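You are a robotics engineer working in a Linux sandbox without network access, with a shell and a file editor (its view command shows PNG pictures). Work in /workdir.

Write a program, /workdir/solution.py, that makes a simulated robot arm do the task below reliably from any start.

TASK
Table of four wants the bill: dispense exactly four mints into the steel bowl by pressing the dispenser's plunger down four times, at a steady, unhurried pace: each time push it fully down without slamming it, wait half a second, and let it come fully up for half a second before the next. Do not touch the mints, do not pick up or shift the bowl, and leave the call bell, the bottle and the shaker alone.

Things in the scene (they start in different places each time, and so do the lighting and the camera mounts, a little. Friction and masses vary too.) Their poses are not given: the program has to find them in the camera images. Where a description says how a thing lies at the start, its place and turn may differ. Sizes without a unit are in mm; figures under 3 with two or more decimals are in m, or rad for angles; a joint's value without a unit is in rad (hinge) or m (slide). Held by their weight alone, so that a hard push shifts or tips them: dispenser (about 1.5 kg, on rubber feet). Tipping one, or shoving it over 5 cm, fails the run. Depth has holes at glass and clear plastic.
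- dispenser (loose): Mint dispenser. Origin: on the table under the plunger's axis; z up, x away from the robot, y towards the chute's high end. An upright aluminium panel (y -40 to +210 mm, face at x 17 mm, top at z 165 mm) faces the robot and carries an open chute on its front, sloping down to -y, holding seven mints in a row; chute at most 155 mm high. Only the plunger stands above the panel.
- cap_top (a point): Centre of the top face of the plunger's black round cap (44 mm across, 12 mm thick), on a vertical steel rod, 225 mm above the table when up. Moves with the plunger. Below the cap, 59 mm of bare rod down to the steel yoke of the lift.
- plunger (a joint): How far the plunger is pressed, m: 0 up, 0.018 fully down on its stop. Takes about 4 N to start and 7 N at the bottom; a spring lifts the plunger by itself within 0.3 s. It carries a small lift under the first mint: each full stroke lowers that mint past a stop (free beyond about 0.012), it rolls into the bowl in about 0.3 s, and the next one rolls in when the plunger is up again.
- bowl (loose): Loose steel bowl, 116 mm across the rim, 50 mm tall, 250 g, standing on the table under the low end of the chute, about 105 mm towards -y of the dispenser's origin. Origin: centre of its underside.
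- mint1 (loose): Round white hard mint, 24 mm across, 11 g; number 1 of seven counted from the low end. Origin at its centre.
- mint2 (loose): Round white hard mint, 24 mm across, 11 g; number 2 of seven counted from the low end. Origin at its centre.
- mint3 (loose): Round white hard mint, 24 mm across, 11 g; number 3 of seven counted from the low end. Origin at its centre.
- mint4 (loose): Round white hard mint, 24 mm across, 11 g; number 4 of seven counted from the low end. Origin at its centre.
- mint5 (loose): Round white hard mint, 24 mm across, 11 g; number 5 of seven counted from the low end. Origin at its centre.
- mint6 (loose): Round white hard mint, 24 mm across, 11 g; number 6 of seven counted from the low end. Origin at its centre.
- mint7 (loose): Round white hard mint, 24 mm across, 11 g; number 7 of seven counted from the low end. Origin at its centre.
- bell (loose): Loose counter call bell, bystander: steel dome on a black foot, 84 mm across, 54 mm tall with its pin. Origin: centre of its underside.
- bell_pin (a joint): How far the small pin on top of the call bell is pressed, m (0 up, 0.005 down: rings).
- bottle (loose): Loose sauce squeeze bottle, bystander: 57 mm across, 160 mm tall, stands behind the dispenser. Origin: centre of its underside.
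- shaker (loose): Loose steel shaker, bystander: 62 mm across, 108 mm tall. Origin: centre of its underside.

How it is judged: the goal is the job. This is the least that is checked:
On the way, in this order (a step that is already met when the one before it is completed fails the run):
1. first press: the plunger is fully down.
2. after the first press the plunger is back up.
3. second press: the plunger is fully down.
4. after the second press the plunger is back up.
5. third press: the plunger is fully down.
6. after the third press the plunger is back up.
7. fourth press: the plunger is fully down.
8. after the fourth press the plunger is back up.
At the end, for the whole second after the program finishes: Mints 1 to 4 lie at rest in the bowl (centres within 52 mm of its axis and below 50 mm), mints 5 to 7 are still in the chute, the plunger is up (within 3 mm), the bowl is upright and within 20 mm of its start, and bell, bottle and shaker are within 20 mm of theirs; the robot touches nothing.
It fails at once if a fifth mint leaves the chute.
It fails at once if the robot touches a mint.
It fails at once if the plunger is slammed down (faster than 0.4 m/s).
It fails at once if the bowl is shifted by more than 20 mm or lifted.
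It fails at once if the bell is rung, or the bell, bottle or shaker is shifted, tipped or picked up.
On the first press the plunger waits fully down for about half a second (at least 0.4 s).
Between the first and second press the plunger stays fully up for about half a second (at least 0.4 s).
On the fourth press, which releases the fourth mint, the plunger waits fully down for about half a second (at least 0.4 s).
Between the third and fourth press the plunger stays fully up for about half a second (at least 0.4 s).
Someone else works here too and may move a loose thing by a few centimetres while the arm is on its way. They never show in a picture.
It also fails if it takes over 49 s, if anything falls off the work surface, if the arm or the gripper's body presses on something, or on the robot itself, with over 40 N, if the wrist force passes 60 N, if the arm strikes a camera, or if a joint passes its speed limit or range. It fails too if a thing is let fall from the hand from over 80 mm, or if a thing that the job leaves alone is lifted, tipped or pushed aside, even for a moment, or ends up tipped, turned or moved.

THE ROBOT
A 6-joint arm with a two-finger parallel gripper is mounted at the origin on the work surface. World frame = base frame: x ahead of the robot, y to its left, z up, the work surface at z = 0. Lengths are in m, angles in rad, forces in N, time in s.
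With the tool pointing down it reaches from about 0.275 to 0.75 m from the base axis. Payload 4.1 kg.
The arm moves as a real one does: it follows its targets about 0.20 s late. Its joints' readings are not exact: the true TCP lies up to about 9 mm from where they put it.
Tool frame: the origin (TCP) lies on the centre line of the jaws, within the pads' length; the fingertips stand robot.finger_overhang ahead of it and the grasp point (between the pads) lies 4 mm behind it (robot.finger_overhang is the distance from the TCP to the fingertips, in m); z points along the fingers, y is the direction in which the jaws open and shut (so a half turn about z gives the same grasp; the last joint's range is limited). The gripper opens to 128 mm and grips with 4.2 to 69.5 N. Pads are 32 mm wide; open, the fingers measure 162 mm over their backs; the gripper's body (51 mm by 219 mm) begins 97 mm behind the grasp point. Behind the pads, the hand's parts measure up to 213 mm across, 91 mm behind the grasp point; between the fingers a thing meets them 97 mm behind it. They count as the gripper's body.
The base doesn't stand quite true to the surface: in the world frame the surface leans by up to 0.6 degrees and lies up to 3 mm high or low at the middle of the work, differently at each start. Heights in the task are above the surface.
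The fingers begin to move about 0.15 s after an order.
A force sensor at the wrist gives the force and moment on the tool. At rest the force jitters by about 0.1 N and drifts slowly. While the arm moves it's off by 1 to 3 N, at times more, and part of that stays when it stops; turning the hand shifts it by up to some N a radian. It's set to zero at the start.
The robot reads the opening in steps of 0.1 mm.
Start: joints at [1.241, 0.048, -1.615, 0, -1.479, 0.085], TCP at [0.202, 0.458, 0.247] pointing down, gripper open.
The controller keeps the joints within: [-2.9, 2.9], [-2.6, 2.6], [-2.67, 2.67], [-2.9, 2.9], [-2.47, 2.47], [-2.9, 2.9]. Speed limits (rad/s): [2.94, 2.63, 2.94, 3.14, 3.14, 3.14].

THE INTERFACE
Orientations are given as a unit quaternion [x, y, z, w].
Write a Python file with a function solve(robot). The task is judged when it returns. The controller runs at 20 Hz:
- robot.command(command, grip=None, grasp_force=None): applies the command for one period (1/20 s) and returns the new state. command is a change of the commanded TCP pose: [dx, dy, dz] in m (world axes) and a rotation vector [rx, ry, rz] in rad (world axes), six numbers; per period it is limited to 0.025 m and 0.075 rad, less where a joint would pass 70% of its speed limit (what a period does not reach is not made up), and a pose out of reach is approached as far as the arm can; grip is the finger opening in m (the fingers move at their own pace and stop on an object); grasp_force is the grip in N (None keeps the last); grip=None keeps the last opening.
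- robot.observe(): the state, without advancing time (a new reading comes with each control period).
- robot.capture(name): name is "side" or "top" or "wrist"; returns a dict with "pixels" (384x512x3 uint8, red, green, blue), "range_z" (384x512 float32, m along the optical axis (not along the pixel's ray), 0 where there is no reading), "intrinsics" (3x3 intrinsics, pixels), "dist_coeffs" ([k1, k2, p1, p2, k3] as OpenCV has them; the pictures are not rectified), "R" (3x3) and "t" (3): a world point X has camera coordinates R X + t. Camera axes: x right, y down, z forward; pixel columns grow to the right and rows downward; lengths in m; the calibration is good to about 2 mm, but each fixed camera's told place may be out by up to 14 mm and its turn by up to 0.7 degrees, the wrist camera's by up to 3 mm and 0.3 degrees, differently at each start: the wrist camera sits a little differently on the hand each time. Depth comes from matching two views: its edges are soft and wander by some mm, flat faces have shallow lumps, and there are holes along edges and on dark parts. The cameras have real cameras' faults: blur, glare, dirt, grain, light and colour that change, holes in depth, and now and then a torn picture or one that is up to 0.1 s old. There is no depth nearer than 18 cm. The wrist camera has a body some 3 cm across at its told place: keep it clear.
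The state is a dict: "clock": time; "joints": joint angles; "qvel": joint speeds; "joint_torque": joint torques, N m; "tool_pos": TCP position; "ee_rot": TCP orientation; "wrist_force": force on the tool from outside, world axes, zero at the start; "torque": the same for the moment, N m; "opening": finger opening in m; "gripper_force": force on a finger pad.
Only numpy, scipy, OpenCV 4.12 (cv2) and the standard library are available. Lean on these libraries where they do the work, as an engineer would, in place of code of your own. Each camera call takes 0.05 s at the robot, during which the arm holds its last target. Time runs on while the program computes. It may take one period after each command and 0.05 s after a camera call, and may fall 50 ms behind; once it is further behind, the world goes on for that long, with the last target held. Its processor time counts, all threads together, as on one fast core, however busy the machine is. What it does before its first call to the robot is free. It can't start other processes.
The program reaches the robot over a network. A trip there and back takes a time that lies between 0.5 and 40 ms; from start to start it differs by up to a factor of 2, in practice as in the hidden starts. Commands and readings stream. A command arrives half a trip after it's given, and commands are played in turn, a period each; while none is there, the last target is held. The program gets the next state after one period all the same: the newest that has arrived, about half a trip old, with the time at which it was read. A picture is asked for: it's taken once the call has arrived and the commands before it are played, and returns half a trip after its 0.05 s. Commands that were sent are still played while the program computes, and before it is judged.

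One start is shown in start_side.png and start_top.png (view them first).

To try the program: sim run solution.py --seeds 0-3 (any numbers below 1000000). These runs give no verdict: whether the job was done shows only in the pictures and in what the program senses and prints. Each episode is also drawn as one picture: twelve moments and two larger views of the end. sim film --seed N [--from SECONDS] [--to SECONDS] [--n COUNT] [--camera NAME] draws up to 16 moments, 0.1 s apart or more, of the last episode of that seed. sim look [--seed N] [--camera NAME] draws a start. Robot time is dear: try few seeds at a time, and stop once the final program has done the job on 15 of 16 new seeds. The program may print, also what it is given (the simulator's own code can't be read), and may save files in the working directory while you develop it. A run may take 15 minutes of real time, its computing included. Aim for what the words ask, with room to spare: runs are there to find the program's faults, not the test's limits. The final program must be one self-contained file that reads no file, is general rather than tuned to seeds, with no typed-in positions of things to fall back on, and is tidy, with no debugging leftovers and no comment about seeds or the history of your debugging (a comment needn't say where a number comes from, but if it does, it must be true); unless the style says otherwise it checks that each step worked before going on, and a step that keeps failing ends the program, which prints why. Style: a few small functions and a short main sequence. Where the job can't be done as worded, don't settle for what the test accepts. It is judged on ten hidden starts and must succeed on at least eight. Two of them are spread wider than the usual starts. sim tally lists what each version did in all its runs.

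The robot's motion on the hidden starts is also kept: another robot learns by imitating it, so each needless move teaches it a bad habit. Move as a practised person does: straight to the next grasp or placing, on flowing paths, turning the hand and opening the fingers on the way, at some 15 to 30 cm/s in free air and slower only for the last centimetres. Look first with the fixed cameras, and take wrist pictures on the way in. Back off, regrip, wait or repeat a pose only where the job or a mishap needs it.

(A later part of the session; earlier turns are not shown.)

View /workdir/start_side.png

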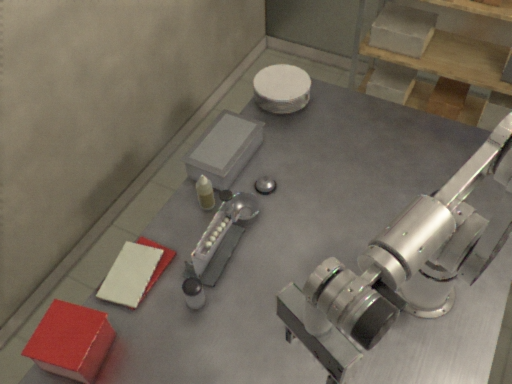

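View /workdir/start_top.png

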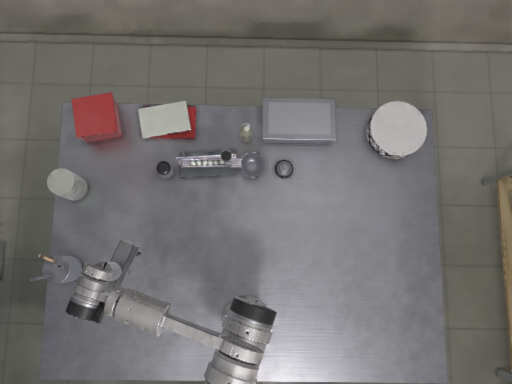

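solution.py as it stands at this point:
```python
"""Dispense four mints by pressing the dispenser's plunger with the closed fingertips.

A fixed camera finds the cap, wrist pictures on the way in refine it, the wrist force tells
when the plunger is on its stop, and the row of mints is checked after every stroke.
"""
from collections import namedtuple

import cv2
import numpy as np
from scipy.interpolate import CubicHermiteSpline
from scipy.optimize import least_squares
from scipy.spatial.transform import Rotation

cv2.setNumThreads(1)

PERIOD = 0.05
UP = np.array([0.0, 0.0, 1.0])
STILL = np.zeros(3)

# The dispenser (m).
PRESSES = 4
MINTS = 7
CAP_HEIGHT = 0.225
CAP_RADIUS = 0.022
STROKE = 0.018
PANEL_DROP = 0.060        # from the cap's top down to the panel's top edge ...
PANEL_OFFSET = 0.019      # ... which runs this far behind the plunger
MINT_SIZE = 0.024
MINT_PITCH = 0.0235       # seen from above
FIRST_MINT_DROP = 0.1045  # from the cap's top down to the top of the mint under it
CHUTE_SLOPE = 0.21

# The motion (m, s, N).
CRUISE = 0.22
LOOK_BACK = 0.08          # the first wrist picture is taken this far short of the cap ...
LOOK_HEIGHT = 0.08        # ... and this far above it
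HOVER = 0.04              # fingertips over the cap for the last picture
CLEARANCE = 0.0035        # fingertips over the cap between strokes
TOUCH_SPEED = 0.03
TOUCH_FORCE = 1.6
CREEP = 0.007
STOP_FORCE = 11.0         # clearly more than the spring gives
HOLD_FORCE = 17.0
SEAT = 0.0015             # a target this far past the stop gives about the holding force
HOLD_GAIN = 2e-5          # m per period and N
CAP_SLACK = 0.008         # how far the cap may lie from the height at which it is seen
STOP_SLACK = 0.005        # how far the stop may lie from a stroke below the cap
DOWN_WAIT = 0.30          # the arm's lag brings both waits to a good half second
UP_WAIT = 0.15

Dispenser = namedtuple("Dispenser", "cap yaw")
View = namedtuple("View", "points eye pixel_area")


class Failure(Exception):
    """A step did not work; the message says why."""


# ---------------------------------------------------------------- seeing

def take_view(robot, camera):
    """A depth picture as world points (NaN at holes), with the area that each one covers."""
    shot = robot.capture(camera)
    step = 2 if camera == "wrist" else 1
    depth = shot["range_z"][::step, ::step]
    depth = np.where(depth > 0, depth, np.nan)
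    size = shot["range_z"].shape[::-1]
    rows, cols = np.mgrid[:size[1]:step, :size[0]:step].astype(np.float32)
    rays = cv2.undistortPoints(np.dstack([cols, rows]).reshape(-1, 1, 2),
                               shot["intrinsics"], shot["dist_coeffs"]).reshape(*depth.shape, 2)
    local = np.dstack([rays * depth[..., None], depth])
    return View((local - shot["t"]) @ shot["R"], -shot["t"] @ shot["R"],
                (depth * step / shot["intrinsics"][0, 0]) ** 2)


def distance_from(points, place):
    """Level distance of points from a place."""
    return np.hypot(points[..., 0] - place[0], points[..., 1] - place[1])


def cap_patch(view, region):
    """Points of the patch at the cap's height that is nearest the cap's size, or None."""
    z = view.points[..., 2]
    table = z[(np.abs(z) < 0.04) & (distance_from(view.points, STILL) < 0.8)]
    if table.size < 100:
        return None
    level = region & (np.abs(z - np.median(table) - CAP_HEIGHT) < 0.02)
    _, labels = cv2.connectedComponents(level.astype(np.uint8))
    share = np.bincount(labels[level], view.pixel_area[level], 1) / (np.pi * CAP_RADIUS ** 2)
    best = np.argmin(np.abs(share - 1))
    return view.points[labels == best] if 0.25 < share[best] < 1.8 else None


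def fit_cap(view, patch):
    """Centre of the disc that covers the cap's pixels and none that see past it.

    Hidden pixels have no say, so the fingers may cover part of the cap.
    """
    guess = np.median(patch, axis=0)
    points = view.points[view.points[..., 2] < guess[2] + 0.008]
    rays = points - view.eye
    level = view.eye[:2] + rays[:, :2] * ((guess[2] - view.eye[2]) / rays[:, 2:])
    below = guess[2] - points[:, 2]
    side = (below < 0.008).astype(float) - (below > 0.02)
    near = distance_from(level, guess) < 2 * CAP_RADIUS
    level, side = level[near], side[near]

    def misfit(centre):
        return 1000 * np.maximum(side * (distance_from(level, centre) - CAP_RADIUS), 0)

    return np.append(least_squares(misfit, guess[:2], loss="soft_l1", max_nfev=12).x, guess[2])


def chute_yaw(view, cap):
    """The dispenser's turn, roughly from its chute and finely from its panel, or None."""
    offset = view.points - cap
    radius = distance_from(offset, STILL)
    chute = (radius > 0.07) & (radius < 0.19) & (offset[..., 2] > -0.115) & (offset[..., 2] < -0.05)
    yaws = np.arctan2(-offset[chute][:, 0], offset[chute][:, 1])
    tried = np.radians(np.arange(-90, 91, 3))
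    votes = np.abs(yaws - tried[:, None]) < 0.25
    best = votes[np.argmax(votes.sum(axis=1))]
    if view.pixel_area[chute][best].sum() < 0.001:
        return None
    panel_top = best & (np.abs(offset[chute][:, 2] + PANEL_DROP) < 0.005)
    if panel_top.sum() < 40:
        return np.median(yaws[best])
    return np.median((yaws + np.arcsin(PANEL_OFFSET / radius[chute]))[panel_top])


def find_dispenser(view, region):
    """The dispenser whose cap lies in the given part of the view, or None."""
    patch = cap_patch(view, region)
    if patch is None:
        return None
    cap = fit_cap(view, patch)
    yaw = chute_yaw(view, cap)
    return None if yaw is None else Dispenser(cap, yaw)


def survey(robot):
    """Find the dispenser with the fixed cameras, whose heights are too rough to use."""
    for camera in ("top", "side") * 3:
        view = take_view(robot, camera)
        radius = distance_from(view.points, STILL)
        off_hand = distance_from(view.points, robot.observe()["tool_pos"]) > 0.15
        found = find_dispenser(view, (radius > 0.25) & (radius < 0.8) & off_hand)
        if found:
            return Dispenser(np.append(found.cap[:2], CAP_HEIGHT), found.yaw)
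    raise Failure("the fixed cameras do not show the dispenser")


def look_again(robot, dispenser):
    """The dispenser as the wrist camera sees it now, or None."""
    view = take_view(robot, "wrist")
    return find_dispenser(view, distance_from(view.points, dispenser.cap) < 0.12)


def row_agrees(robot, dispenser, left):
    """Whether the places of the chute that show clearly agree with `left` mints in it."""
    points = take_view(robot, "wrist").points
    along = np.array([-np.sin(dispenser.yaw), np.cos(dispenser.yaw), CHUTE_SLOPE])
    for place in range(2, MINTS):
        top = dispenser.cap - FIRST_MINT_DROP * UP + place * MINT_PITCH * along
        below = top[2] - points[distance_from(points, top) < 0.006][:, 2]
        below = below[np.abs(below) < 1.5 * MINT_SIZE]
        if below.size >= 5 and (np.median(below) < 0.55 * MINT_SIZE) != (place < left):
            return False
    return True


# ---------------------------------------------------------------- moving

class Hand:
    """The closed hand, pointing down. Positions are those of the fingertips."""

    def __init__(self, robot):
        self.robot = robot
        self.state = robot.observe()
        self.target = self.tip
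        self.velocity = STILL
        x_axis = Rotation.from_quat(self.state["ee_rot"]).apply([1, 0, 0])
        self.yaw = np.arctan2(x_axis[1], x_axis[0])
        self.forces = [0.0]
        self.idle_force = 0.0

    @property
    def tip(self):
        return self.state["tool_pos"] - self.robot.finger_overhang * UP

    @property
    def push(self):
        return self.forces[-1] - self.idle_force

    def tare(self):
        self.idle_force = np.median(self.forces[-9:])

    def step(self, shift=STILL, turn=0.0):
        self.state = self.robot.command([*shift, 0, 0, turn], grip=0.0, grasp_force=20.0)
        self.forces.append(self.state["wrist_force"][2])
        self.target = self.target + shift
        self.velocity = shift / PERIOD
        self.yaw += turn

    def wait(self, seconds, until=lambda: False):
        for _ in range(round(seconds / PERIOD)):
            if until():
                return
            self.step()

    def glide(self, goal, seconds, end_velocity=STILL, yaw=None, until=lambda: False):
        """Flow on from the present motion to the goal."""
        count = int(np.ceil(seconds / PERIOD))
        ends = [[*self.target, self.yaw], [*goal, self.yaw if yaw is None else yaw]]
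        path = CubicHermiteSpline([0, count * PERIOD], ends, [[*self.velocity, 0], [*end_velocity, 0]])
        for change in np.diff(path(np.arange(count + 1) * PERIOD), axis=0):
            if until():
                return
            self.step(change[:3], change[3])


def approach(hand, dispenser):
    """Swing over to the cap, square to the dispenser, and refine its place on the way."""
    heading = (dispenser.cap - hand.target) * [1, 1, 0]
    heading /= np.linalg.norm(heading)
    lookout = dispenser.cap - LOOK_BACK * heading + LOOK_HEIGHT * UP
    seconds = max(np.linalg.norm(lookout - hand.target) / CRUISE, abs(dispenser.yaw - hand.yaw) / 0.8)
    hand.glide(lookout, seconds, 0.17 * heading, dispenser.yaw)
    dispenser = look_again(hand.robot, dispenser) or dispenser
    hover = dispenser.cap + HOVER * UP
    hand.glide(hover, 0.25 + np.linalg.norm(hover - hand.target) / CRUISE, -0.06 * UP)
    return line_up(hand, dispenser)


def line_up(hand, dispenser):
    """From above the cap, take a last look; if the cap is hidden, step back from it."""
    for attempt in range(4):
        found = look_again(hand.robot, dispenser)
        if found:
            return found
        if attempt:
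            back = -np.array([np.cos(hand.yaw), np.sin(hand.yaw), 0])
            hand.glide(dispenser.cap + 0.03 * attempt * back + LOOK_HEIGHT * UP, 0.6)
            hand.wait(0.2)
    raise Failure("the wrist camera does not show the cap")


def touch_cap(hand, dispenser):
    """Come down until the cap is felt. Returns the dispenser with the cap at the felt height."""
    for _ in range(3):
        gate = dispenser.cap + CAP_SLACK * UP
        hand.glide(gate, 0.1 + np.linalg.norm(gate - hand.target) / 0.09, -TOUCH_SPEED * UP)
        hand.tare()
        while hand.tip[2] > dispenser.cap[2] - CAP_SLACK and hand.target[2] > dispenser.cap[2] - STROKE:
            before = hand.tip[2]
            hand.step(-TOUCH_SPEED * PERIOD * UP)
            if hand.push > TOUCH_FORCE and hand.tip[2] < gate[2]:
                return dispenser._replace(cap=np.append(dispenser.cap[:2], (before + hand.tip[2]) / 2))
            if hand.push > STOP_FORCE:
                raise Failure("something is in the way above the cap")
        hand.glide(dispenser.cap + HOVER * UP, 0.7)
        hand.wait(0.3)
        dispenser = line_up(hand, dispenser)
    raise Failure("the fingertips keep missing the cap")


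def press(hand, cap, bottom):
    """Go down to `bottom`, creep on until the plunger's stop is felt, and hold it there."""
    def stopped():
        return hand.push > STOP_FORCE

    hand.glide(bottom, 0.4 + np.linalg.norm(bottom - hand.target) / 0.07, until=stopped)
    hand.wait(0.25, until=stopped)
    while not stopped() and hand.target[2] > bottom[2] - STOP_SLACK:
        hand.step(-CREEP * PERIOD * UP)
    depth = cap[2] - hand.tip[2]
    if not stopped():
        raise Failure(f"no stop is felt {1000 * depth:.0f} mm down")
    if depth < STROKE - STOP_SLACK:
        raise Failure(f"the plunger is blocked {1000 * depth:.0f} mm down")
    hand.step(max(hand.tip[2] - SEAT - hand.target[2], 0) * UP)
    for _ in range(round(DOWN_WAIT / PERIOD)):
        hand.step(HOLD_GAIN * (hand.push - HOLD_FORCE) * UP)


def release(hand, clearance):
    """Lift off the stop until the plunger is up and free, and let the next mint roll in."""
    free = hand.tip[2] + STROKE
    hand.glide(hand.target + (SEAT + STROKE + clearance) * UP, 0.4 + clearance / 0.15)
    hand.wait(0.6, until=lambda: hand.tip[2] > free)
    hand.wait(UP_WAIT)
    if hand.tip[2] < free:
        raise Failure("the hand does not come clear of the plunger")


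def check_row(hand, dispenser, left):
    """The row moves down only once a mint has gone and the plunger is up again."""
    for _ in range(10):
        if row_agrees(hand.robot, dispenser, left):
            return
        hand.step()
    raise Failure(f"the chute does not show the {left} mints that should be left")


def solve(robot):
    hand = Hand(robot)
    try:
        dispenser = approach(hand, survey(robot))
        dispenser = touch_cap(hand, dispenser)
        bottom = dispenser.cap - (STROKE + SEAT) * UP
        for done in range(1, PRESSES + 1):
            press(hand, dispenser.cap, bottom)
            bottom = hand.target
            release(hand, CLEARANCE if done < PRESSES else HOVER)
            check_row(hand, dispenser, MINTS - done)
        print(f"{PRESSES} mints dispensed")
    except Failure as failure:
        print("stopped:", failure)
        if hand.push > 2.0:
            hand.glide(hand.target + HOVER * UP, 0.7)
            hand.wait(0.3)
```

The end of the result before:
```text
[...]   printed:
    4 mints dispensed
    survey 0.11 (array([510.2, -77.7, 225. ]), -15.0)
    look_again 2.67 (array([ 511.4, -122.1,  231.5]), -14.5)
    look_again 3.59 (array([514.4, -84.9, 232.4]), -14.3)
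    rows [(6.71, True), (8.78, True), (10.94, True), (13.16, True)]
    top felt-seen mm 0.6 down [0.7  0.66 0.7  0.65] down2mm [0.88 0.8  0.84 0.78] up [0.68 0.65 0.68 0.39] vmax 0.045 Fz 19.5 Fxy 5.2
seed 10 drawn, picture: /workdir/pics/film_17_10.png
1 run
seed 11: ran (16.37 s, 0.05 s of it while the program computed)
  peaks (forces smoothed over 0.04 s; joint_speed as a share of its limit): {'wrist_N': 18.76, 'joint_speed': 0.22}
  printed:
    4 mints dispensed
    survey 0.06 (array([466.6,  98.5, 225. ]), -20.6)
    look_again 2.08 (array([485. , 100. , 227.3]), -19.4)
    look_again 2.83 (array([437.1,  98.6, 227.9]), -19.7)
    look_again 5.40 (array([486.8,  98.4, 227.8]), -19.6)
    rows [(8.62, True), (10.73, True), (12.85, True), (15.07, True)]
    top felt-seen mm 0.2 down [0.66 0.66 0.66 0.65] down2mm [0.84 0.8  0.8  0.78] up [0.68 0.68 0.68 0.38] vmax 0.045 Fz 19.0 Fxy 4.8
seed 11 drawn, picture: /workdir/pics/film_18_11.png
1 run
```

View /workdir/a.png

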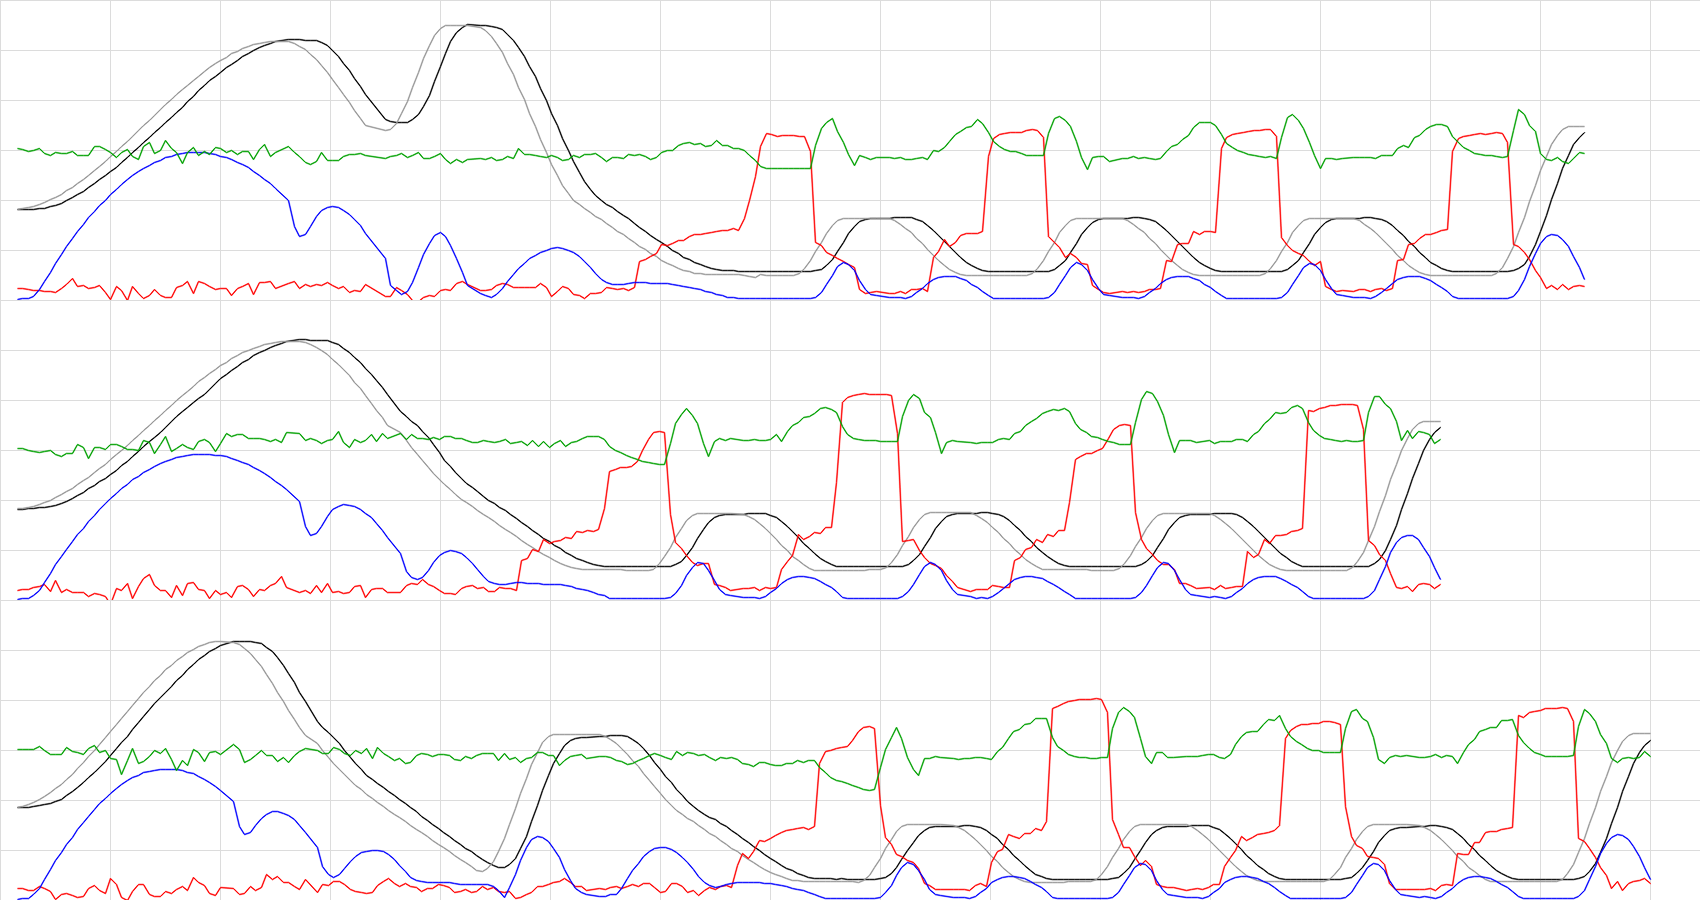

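```bash
cd /workdir; python3 - <<'E'
s=open('solution.py').read()
s=s.replace('''        while hand.tip[2] > dispenser.cap[2] - CAP_SLACK and hand.target[2] > dispenser.cap[2] - STROKE:
''','''        top = dispenser.cap[2]
        while hand.tip[2] > top - CAP_SLACK and hand.target[2] > top - STROKE:
''')
s=s.replace('''                return dispenser._replace(cap=np.append(dispenser.cap[:2], (before + hand.tip[2]) / 2))
''','''                felt = (before + hand.tip[2]) / 2
                return Dispenser(np.append(dispenser.cap[:2], felt), dispenser.yaw)
''')
s=s.replace("STILL = np.zeros(3)","STILL = np.zeros(3)\nORIGIN = np.zeros(3)").replace("distance_from(view.points, STILL)","distance_from(view.points, ORIGIN)").replace("distance_from(offset, STILL)","distance_from(view.points, cap)")
s=s.replace("the first wrist picture is taken this far short of the cap ...","the first wrist picture is asked for this far short of the cap ...")
open('solution.py','w').write(s)
E
sed -n '15,50p;205,330p' solution.py; cat solution.py hook.py > dev.py; sim run dev.py --seeds 100-107
```

```text

PERIOD = 0.05
UP = np.array([0.0, 0.0, 1.0])
STILL = np.zeros(3)
ORIGIN = np.zeros(3)

# The dispenser (m).
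PRESSES = 4
MINTS = 7
CAP_HEIGHT = 0.225
CAP_RADIUS = 0.022
STROKE = 0.018
PANEL_DROP = 0.060        # from the cap's top down to the panel's top edge ...
PANEL_OFFSET = 0.019      # ... which runs this far behind the plunger
MINT_SIZE = 0.024
MINT_PITCH = 0.0235       # seen from above
FIRST_MINT_DROP = 0.1045  # from the cap's top down to the top of the mint under it
CHUTE_SLOPE = 0.21

# The motion (m, s, N).
CRUISE = 0.22
LOOK_BACK = 0.08          # the first wrist picture is asked for this far short of the cap ...
LOOK_HEIGHT = 0.08        # ... and this far above it
HOVER = 0.04              # fingertips over the cap for the last picture
CLEARANCE = 0.0035        # fingertips over the cap between strokes
TOUCH_SPEED = 0.03
TOUCH_FORCE = 1.6
CREEP = 0.007
STOP_FORCE = 11.0         # clearly more than the spring gives
HOLD_FORCE = 17.0
SEAT = 0.0015             # a target this far past the stop gives about the holding force
HOLD_GAIN = 2e-5          # m per period and N
CAP_SLACK = 0.008         # how far the cap may lie from the height at which it is seen
STOP_SLACK = 0.005        # how far the stop may lie from a stroke below the cap
DOWN_WAIT = 0.30          # the arm's lag brings both waits to a good half second
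UP_WAIT = 0.15

    def wait(self, seconds, until=lambda: False):
        for _ in range(round(seconds / PERIOD)):
            if until():
                return
            self.step()

    def glide(self, goal, seconds, end_velocity=STILL, yaw=None, until=lambda: False):
        """Flow on from the present motion to the goal."""
        count = int(np.ceil(seconds / PERIOD))
        ends = [[*self.target, self.yaw], [*goal, self.yaw if yaw is None else yaw]]
        path = CubicHermiteSpline([0, count * PERIOD], ends, [[*self.velocity, 0], [*end_velocity, 0]])
        for change in np.diff(path(np.arange(count + 1) * PERIOD), axis=0):
            if until():
                return
            self.step(change[:3], change[3])


def approach(hand, dispenser):
    """Swing over to the cap, square to the dispenser, and refine its place on the way."""
    heading = (dispenser.cap - hand.target) * [1, 1, 0]
    heading /= np.linalg.norm(heading)
    lookout = dispenser.cap - LOOK_BACK * heading + LOOK_HEIGHT * UP
    seconds = max(np.linalg.norm(lookout - hand.target) / CRUISE, abs(dispenser.yaw - hand.yaw) / 0.8)
    hand.glide(lookout, seconds, 0.17 * heading, dispenser.yaw)
    dispenser = look_again(hand.robot, dispenser) or dispenser
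    hover = dispenser.cap + HOVER * UP
    hand.glide(hover, 0.25 + np.linalg.norm(hover - hand.target) / CRUISE, -0.06 * UP)
    return line_up(hand, dispenser)


def line_up(hand, dispenser):
    """From above the cap, take a last look; if the cap is hidden, step back from it."""
    for attempt in range(4):
        found = look_again(hand.robot, dispenser)
        if found:
            return found
        if attempt:
            back = -np.array([np.cos(hand.yaw), np.sin(hand.yaw), 0])
            hand.glide(dispenser.cap + 0.03 * attempt * back + LOOK_HEIGHT * UP, 0.6)
            hand.wait(0.2)
    raise Failure("the wrist camera does not show the cap")


def touch_cap(hand, dispenser):
    """Come down until the cap is felt. Returns the dispenser with the cap at the felt height."""
    for _ in range(3):
        gate = dispenser.cap + CAP_SLACK * UP
        hand.glide(gate, 0.1 + np.linalg.norm(gate - hand.target) / 0.09, -TOUCH_SPEED * UP)
        hand.tare()
        top = dispenser.cap[2]
        while hand.tip[2] > top - CAP_SLACK and hand.target[2] > top - STROKE:
            before = hand.tip[2]
            hand.step(-TOUCH_SPEED * PERIOD * UP)
            if hand.push > TOUCH_FORCE and hand.tip[2] < gate[2]:
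                felt = (before + hand.tip[2]) / 2
                return Dispenser(np.append(dispenser.cap[:2], felt), dispenser.yaw)
            if hand.push > STOP_FORCE:
                raise Failure("something is in the way above the cap")
        hand.glide(dispenser.cap + HOVER * UP, 0.7)
        hand.wait(0.3)
        dispenser = line_up(hand, dispenser)
    raise Failure("the fingertips keep missing the cap")


def press(hand, cap, bottom):
    """Go down to `bottom`, creep on until the plunger's stop is felt, and hold it there."""
    def stopped():
        return hand.push > STOP_FORCE

    hand.glide(bottom, 0.4 + np.linalg.norm(bottom - hand.target) / 0.07, until=stopped)
    hand.wait(0.25, until=stopped)
    while not stopped() and hand.target[2] > bottom[2] - STOP_SLACK:
        hand.step(-CREEP * PERIOD * UP)
    depth = cap[2] - hand.tip[2]
    if not stopped():
        raise Failure(f"no stop is felt {1000 * depth:.0f} mm down")
    if depth < STROKE - STOP_SLACK:
        raise Failure(f"the plunger is blocked {1000 * depth:.0f} mm down")
    hand.step(max(hand.tip[2] - SEAT - hand.target[2], 0) * UP)
    for _ in range(round(DOWN_WAIT / PERIOD)):
        hand.step(HOLD_GAIN * (hand.push - HOLD_FORCE) * UP)


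def release(hand, clearance):
    """Lift off the stop until the plunger is up and free, and let the next mint roll in."""
    free = hand.tip[2] + STROKE
    hand.glide(hand.target + (SEAT + STROKE + clearance) * UP, 0.4 + clearance / 0.15)
    hand.wait(0.6, until=lambda: hand.tip[2] > free)
    hand.wait(UP_WAIT)
    if hand.tip[2] < free:
        raise Failure("the hand does not come clear of the plunger")


def check_row(hand, dispenser, left):
    """The row moves down only once a mint has gone and the plunger is up again."""
    for _ in range(10):
        if row_agrees(hand.robot, dispenser, left):
            return
        hand.step()
    raise Failure(f"the chute does not show the {left} mints that should be left")


def solve(robot):
    hand = Hand(robot)
    try:
        dispenser = approach(hand, survey(robot))
        dispenser = touch_cap(hand, dispenser)
        bottom = dispenser.cap - (STROKE + SEAT) * UP
        for done in range(1, PRESSES + 1):
            press(hand, dispenser.cap, bottom)
            bottom = hand.target
            release(hand, CLEARANCE if done < PRESSES else HOVER)
            check_row(hand, dispenser, MINTS - done)
        print(f"{PRESSES} mints dispensed")
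    except Failure as failure:
        print("stopped:", failure)
        if hand.push > 2.0:
            hand.glide(hand.target + HOVER * UP, 0.7)
            hand.wait(0.3)
seed 100: ran (13.39 s, 0.07 s of it while the program computed)
  peaks (forces smoothed over 0.04 s; joint_speed as a share of its limit): {'wrist_N': 24.47, 'joint_speed': 0.21}
  printed:
    4 mints dispensed
    survey 0.13 (array([476.4, 111.5, 225. ]), -19.4)
    look_again 2.10 (array([483.6, 137.2, 231.6]), -18.8)
    look_again 2.77 (array([486.5, 136.4, 232.1]), -18.5)
    rows [(5.58, True), (7.75, True), (9.87, True), (12.08, True)]
    top felt-seen mm -1.0 down [0.61 0.67 0.66 0.64] down2mm [0.76 0.82 0.8  0.77] up [0.66 0.68 0.68 0.38] vmax 0.045 Fz 24.5 Fxy 4.9
seed 101: ran (14.48 s, 0.07 s of it while the program computed)
  peaks (forces smoothed over 0.04 s; joint_speed as a share of its limit): {'wrist_N': 18.27, 'joint_speed': 0.22}
  printed:
    4 mints dispensed
    survey 0.12 (array([597. , -40.5, 225. ]), 3.2)
    look_again 2.74 (array([590.3, -34.8, 231. ]), 2.7)
    look_again 3.46 (array([592.4, -35.9, 231.6]), 2.9)
    rows [(6.67, True), (8.84, True), (10.91, True), (13.18, True)]
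    top felt-seen mm -1.1 down [0.92 0.7  0.62 0.68] down2mm [1.1  0.84 0.74 0.82] up [0.69 0.66 0.69 0.38] vmax 0.045 Fz 18.5 Fxy 5.1
seed 102: ran (14.13 s, 0.07 s of it while the program computed)
  peaks (forces smoothed over 0.04 s; joint_speed as a share of its limit): {'wrist_N': 18.78, 'joint_speed': 0.23}
  printed:
    4 mints dispensed
    survey 0.12 (array([561.3, -47.6, 225. ]), -8.2)
    look_again 2.69 (array([547.4, -54.9, 226.6]), -8.6)
    look_again 3.46 (array([548.8, -57.2, 227.2]), -8.5)
    rows [(6.33, True), (8.44, True), (10.61, True), (12.82, True)]
    top felt-seen mm 2.3 down [0.66 0.66 0.68 0.64] down2mm [0.84 0.8  0.84 0.78] up [0.68 0.7  0.68 0.4 ] vmax 0.045 Fz 19.0 Fxy 4.8
seed 103: ran (13.72 s, 0.07 s of it while the program computed)
  peaks (forces smoothed over 0.04 s; joint_speed as a share of its limit): {'wrist_N': 18.46, 'joint_speed': 0.22}
  printed:
    4 mints dispensed
    survey 0.12 (array([524.8,  75.4, 225. ]), 14.6)
    look_again 2.14 (array([518.4,  45.6, 228.8]), 13.9)
    look_again 2.95 (array([520.5,  44. , 229.5]), 13.6)
    rows [(5.92, True), (7.98, True), (10.2, True), (12.42, True)]
    top felt-seen mm -0.6 down [0.7  0.66 0.72 0.64] down2mm [0.88 0.79 0.88 0.78] up [0.68 0.65 0.68 0.39] vmax 0.045 Fz 18.4 Fxy 4.4
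seed 104: ran (13.7 s, 0.05 s of it while the program computed)
  peaks (forces smoothed over 0.04 s; joint_speed as a share of its limit): {'wrist_N': 18.56, 'joint_speed': 0.23}
  printed:
    4 mints dispensed
    survey 0.11 (array([507.3,  33.7, 225. ]), -16.3)
    look_again 2.23 (array([521.2,  27.5, 231.9]), -15.5)
    look_again 3.03 (array([524.1,  26. , 232.3]), -15.3)
    rows [(6.0, True), (8.02, True), (10.18, True), (12.4, True)]
    top felt-seen mm -1.2 down [0.66 0.6  0.69 0.65] down2mm [0.82 0.74 0.84 0.78] up [0.68 0.64 0.68 0.4 ] vmax 0.045 Fz 18.5 Fxy 4.1
seed 105: ran (13.82 s, 0.07 s of it while the program computed)
  peaks (forces smoothed over 0.04 s; joint_speed as a share of its limit): {'wrist_N': 18.8, 'joint_speed': 0.21}
  printed:
    4 mints dispensed
    survey 0.12 (array([584.8,  67.5, 225. ]), -3.6)
    look_again 2.34 (array([572.6,  47.5, 234.6]), 0.1)
    look_again 3.10 (array([574. ,  46.4, 235.3]), -0.1)
    rows [(6.02, True), (8.13, True), (10.3, True), (12.52, True)]
    top felt-seen mm -0.8 down [0.66 0.66 0.69 0.64] down2mm [0.84 0.8  0.84 0.78] up [0.68 0.7  0.68 0.39] vmax 0.045 Fz 18.9 Fxy 4.5
seed 106: ran (13.81 s, 0.07 s of it while the program computed)
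  peaks (forces smoothed over 0.04 s; joint_speed as a share of its limit): {'wrist_N': 19.76, 'joint_speed': 0.24}
  printed:
    4 mints dispensed
    survey 0.12 (array([517. , -40.1, 225. ]), -3.2)
    look_again 2.54 (array([515. , -30.5, 231.6]), -2.0)
    look_again 3.26 (array([516.8, -31.7, 232.3]), -2.4)
    rows [(6.07, True), (8.18, True), (10.29, True), (12.51, True)]
    top felt-seen mm -1.7 down [0.63 0.64 0.64 0.64] down2mm [0.79 0.79 0.78 0.77] up [0.63 0.69 0.68 0.4 ] vmax 0.045 Fz 19.8 Fxy 4.9
seed 107: ran (14.17 s, 0.06 s of it while the program computed)
  peaks (forces smoothed over 0.04 s; joint_speed as a share of its limit): {'wrist_N': 17.02, 'joint_speed': 0.23}
  printed:
    4 mints dispensed
    survey 0.12 (array([550.3, -32.1, 225. ]), 11.2)
    look_again 2.58 (array([550.9, -17. , 230.6]), 9.0)
    look_again 3.24 (array([552.6, -18. , 231.1]), 9.0)
    rows [(6.41, True), (8.53, True), (10.64, True), (12.86, True)]
    top felt-seen mm 0.4 down [0.88 0.66 0.66 0.64] down2mm [1.06 0.8  0.8  0.78] up [0.68 0.68 0.68 0.38] vmax 0.045 Fz 17.4 Fxy 4.9
seed 100 drawn, picture: /workdir/pics/film_26_100.png
seed 101 drawn, picture: /workdir/pics/film_26_101.png
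seed 102 drawn, picture: /workdir/pics/film_26_102.png
seed 103 drawn, picture: /workdir/pics/film_26_103.png
seed 104 drawn, picture: /workdir/pics/film_26_104.png
seed 105 drawn, picture: /workdir/pics/film_26_105.png
seed 106 drawn, picture: /workdir/pics/film_26_106.png
seed 107 drawn, picture: /workdir/pics/film_26_107.png
8 run
```

```bash
cd /workdir; sim run solution.py --seeds 108-115 | grep -v drawn; cat > m.py <<'E'
import cv2,glob,numpy as np
ims=[]
for s in range(100,116):
    im=cv2.imread(glob.glob('pics/film_*_%d.png'%s)[0])[675:1020,:600].copy(); cv2.putText(im,str(s),(500,330),0,1,(0,255,255),2); ims.append(cv2.resize(im,None,fx=.85,fy=.85))
cv2.imwrite('a.png',np.vstack([np.hstack(ims[i:i+4]) for i in range(0,16,4)]))
E
python3 m.py; sim tally
```

View /workdir/a.png

```text
seed 108: ran (13.49 s)
  peaks (forces smoothed over 0.04 s; joint_speed as a share of its limit): {'wrist_N': 19.2, 'joint_speed': 0.22}
  printed:
    4 mints dispensed
seed 109: ran (13.7 s)
  peaks (forces smoothed over 0.04 s; joint_speed as a share of its limit): {'wrist_N': 21.46, 'joint_speed': 0.22}
  printed:
    4 mints dispensed
seed 110: ran (14.09 s)
  peaks (forces smoothed over 0.04 s; joint_speed as a share of its limit): {'wrist_N': 17.4, 'joint_speed': 0.2}
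  printed:
    4 mints dispensed
seed 111: ran (14.34 s)
  peaks (forces smoothed over 0.04 s; joint_speed as a share of its limit): {'wrist_N': 20.52, 'joint_speed': 0.26}
  printed:
    4 mints dispensed
seed 112: ran (13.96 s)
  peaks (forces smoothed over 0.04 s; joint_speed as a share of its limit): {'wrist_N': 17.24, 'joint_speed': 0.26}
  printed:
    4 mints dispensed
seed 113: ran (13.63 s)
  peaks (forces smoothed over 0.04 s; joint_speed as a share of its limit): {'wrist_N': 23.83, 'joint_speed': 0.24}
  printed:
    4 mints dispensed
seed 114: ran (13.6 s)
  peaks (forces smoothed over 0.04 s; joint_speed as a share of its limit): {'wrist_N': 18.95, 'joint_speed': 0.25}
  printed:
    4 mints dispensed
seed 115: ran (13.36 s)
  peaks (forces smoothed over 0.04 s; joint_speed as a share of its limit): {'wrist_N': 20.7, 'joint_speed': 0.23}
  printed:
    4 mints dispensed
8 run
version 1, grab.py: 6 runs, on seeds 0-5; peak wrist force 0 N, highest fall 0 mm, largest shift of a thing to be left alone 0 mm
version 2, ex.py: 1 runs, on seeds 0; peak wrist force 29 N, highest fall 46 mm, largest shift of a thing to be left alone 0 mm
version 3, dev.py: 4 runs, on seeds 1-4; peak wrist force 25 N, highest fall 44 mm, largest shift of a thing to be left alone 1 mm
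version 4, dev.py: 4 runs, on seeds 5-8; peak wrist force 19 N, highest fall 44 mm, largest shift of a thing to be left alone 0 mm
version 5, inja.py: 1 runs, on seeds 9; peak wrist force 16 N, highest fall 41 mm, largest shift of a thing to be left alone 1 mm
version 6, injb.py: 1 runs, on seeds 10; peak wrist force 20 N, highest fall 40 mm, largest shift of a thing to be left alone 0 mm
version 7, injc.py: 1 runs, on seeds 11; peak wrist force 19 N, highest fall 35 mm, largest shift of a thing to be left alone 0 mm
version 8, dev.py: 8 runs, on seeds 100-107; peak wrist force 24 N, highest fall 43 mm, largest shift of a thing to be left alone 1 mm
version 9, solution.py as it stands: 8 runs, on seeds 108-115; peak wrist force 24 N, highest fall 46 mm, largest shift of a thing to be left alone 1 mm
```

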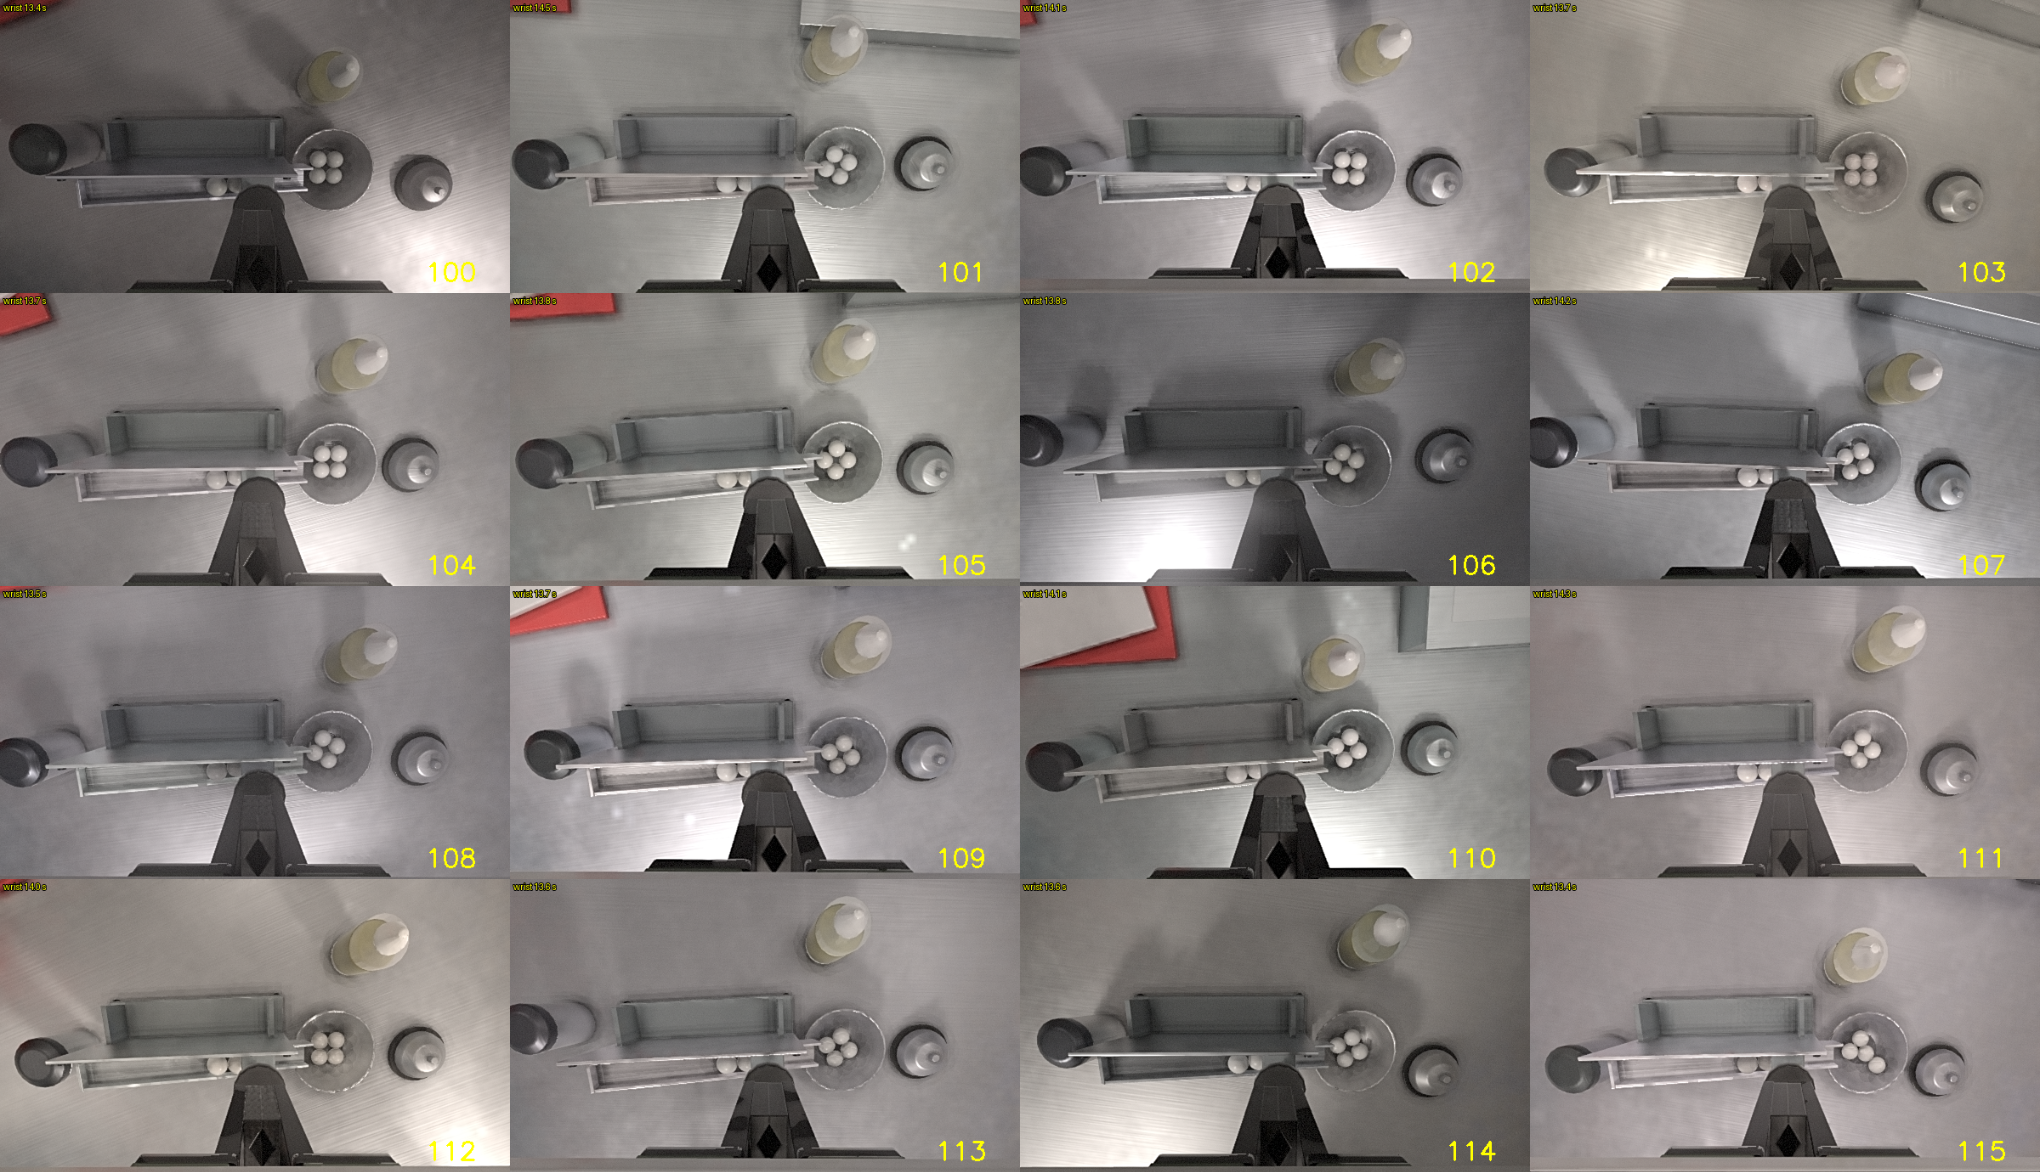

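```bash
cd /workdir; sim film --seed 115 --from 11.1 --to 13.35 --n 16 --camera wrist; sim film --seed 100 --from 11.1 --to 13.35 --n 16 --camera wrist; ls -t pics | head -3
```

```text
picture: /workdir/pics/part_0_115.png
picture: /workdir/pics/part_1_100.png
part_1_100.png
part_0_115.png
film_34_115.png
```

View /workdir/pics/part_0_115.png

View /workdir/pics/part_1_100.png

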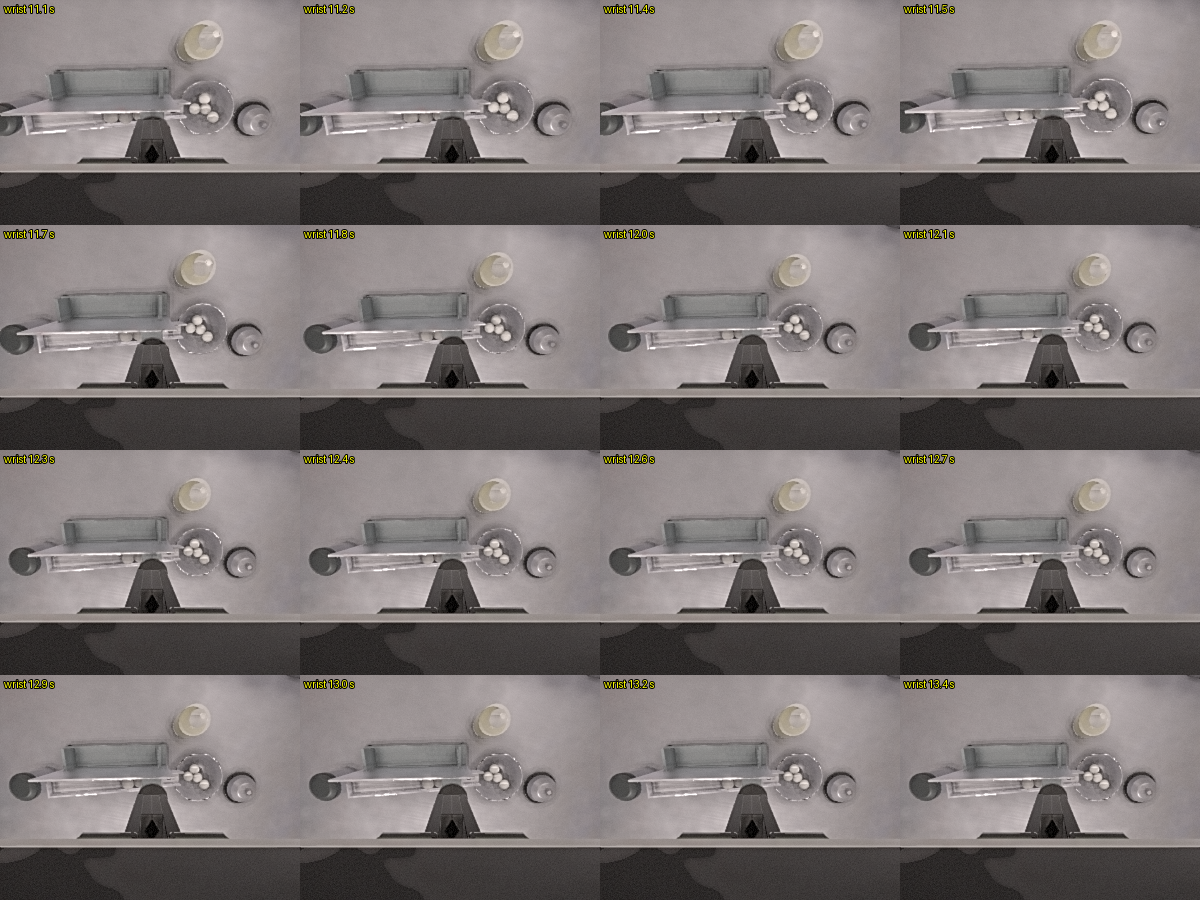

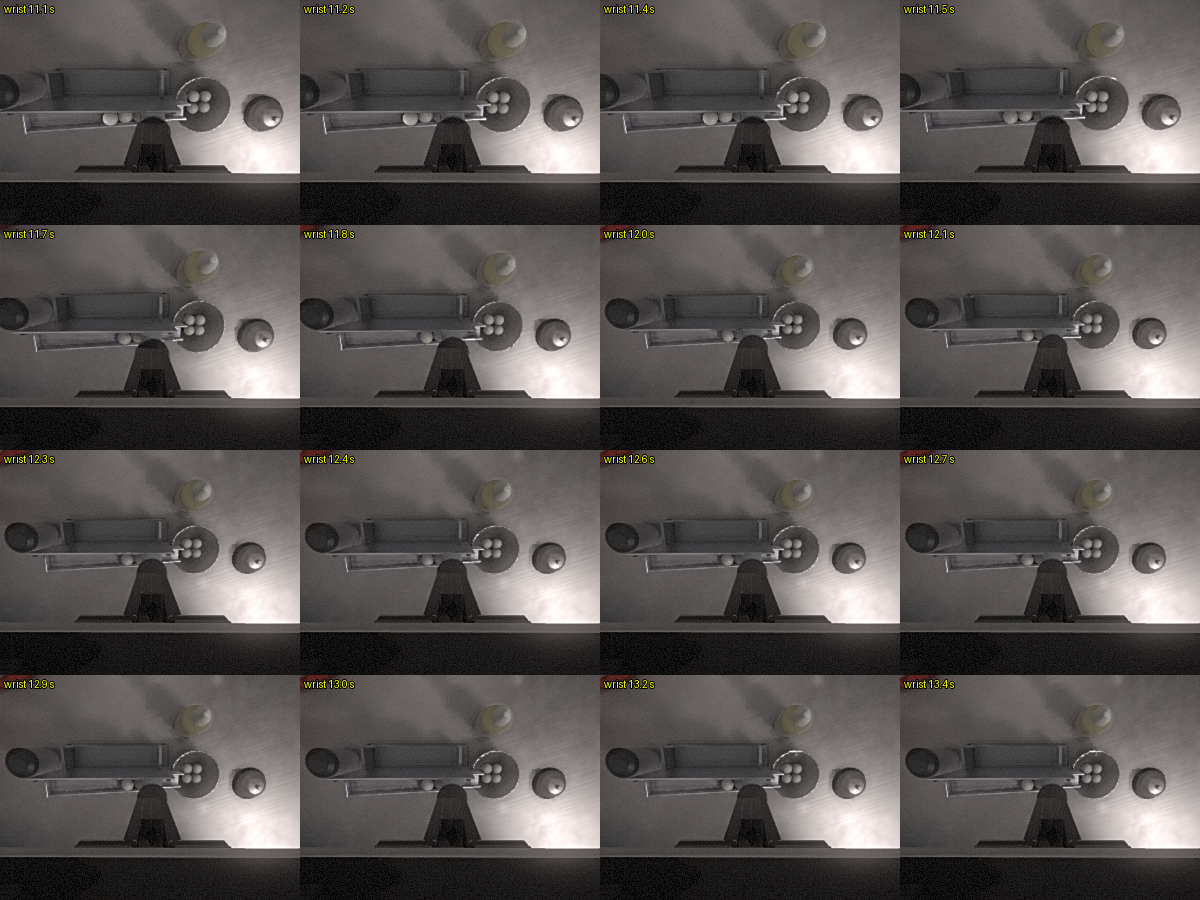

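```bash
cd /workdir; rm -rf d __pycache__ a.png b.png c.png ex.* grab.py inj?.py dev.py hook.py m.py p.py q.py t.py v*.py; ls; sim tally | tail -1
```

```text
pics
solution.py
start_side.png
start_top.png
version 9, solution.py as it stands: 8 runs, on seeds 108-115; peak wrist force 24 N, highest fall 46 mm, largest shift of a thing to be left alone 1 mm
```

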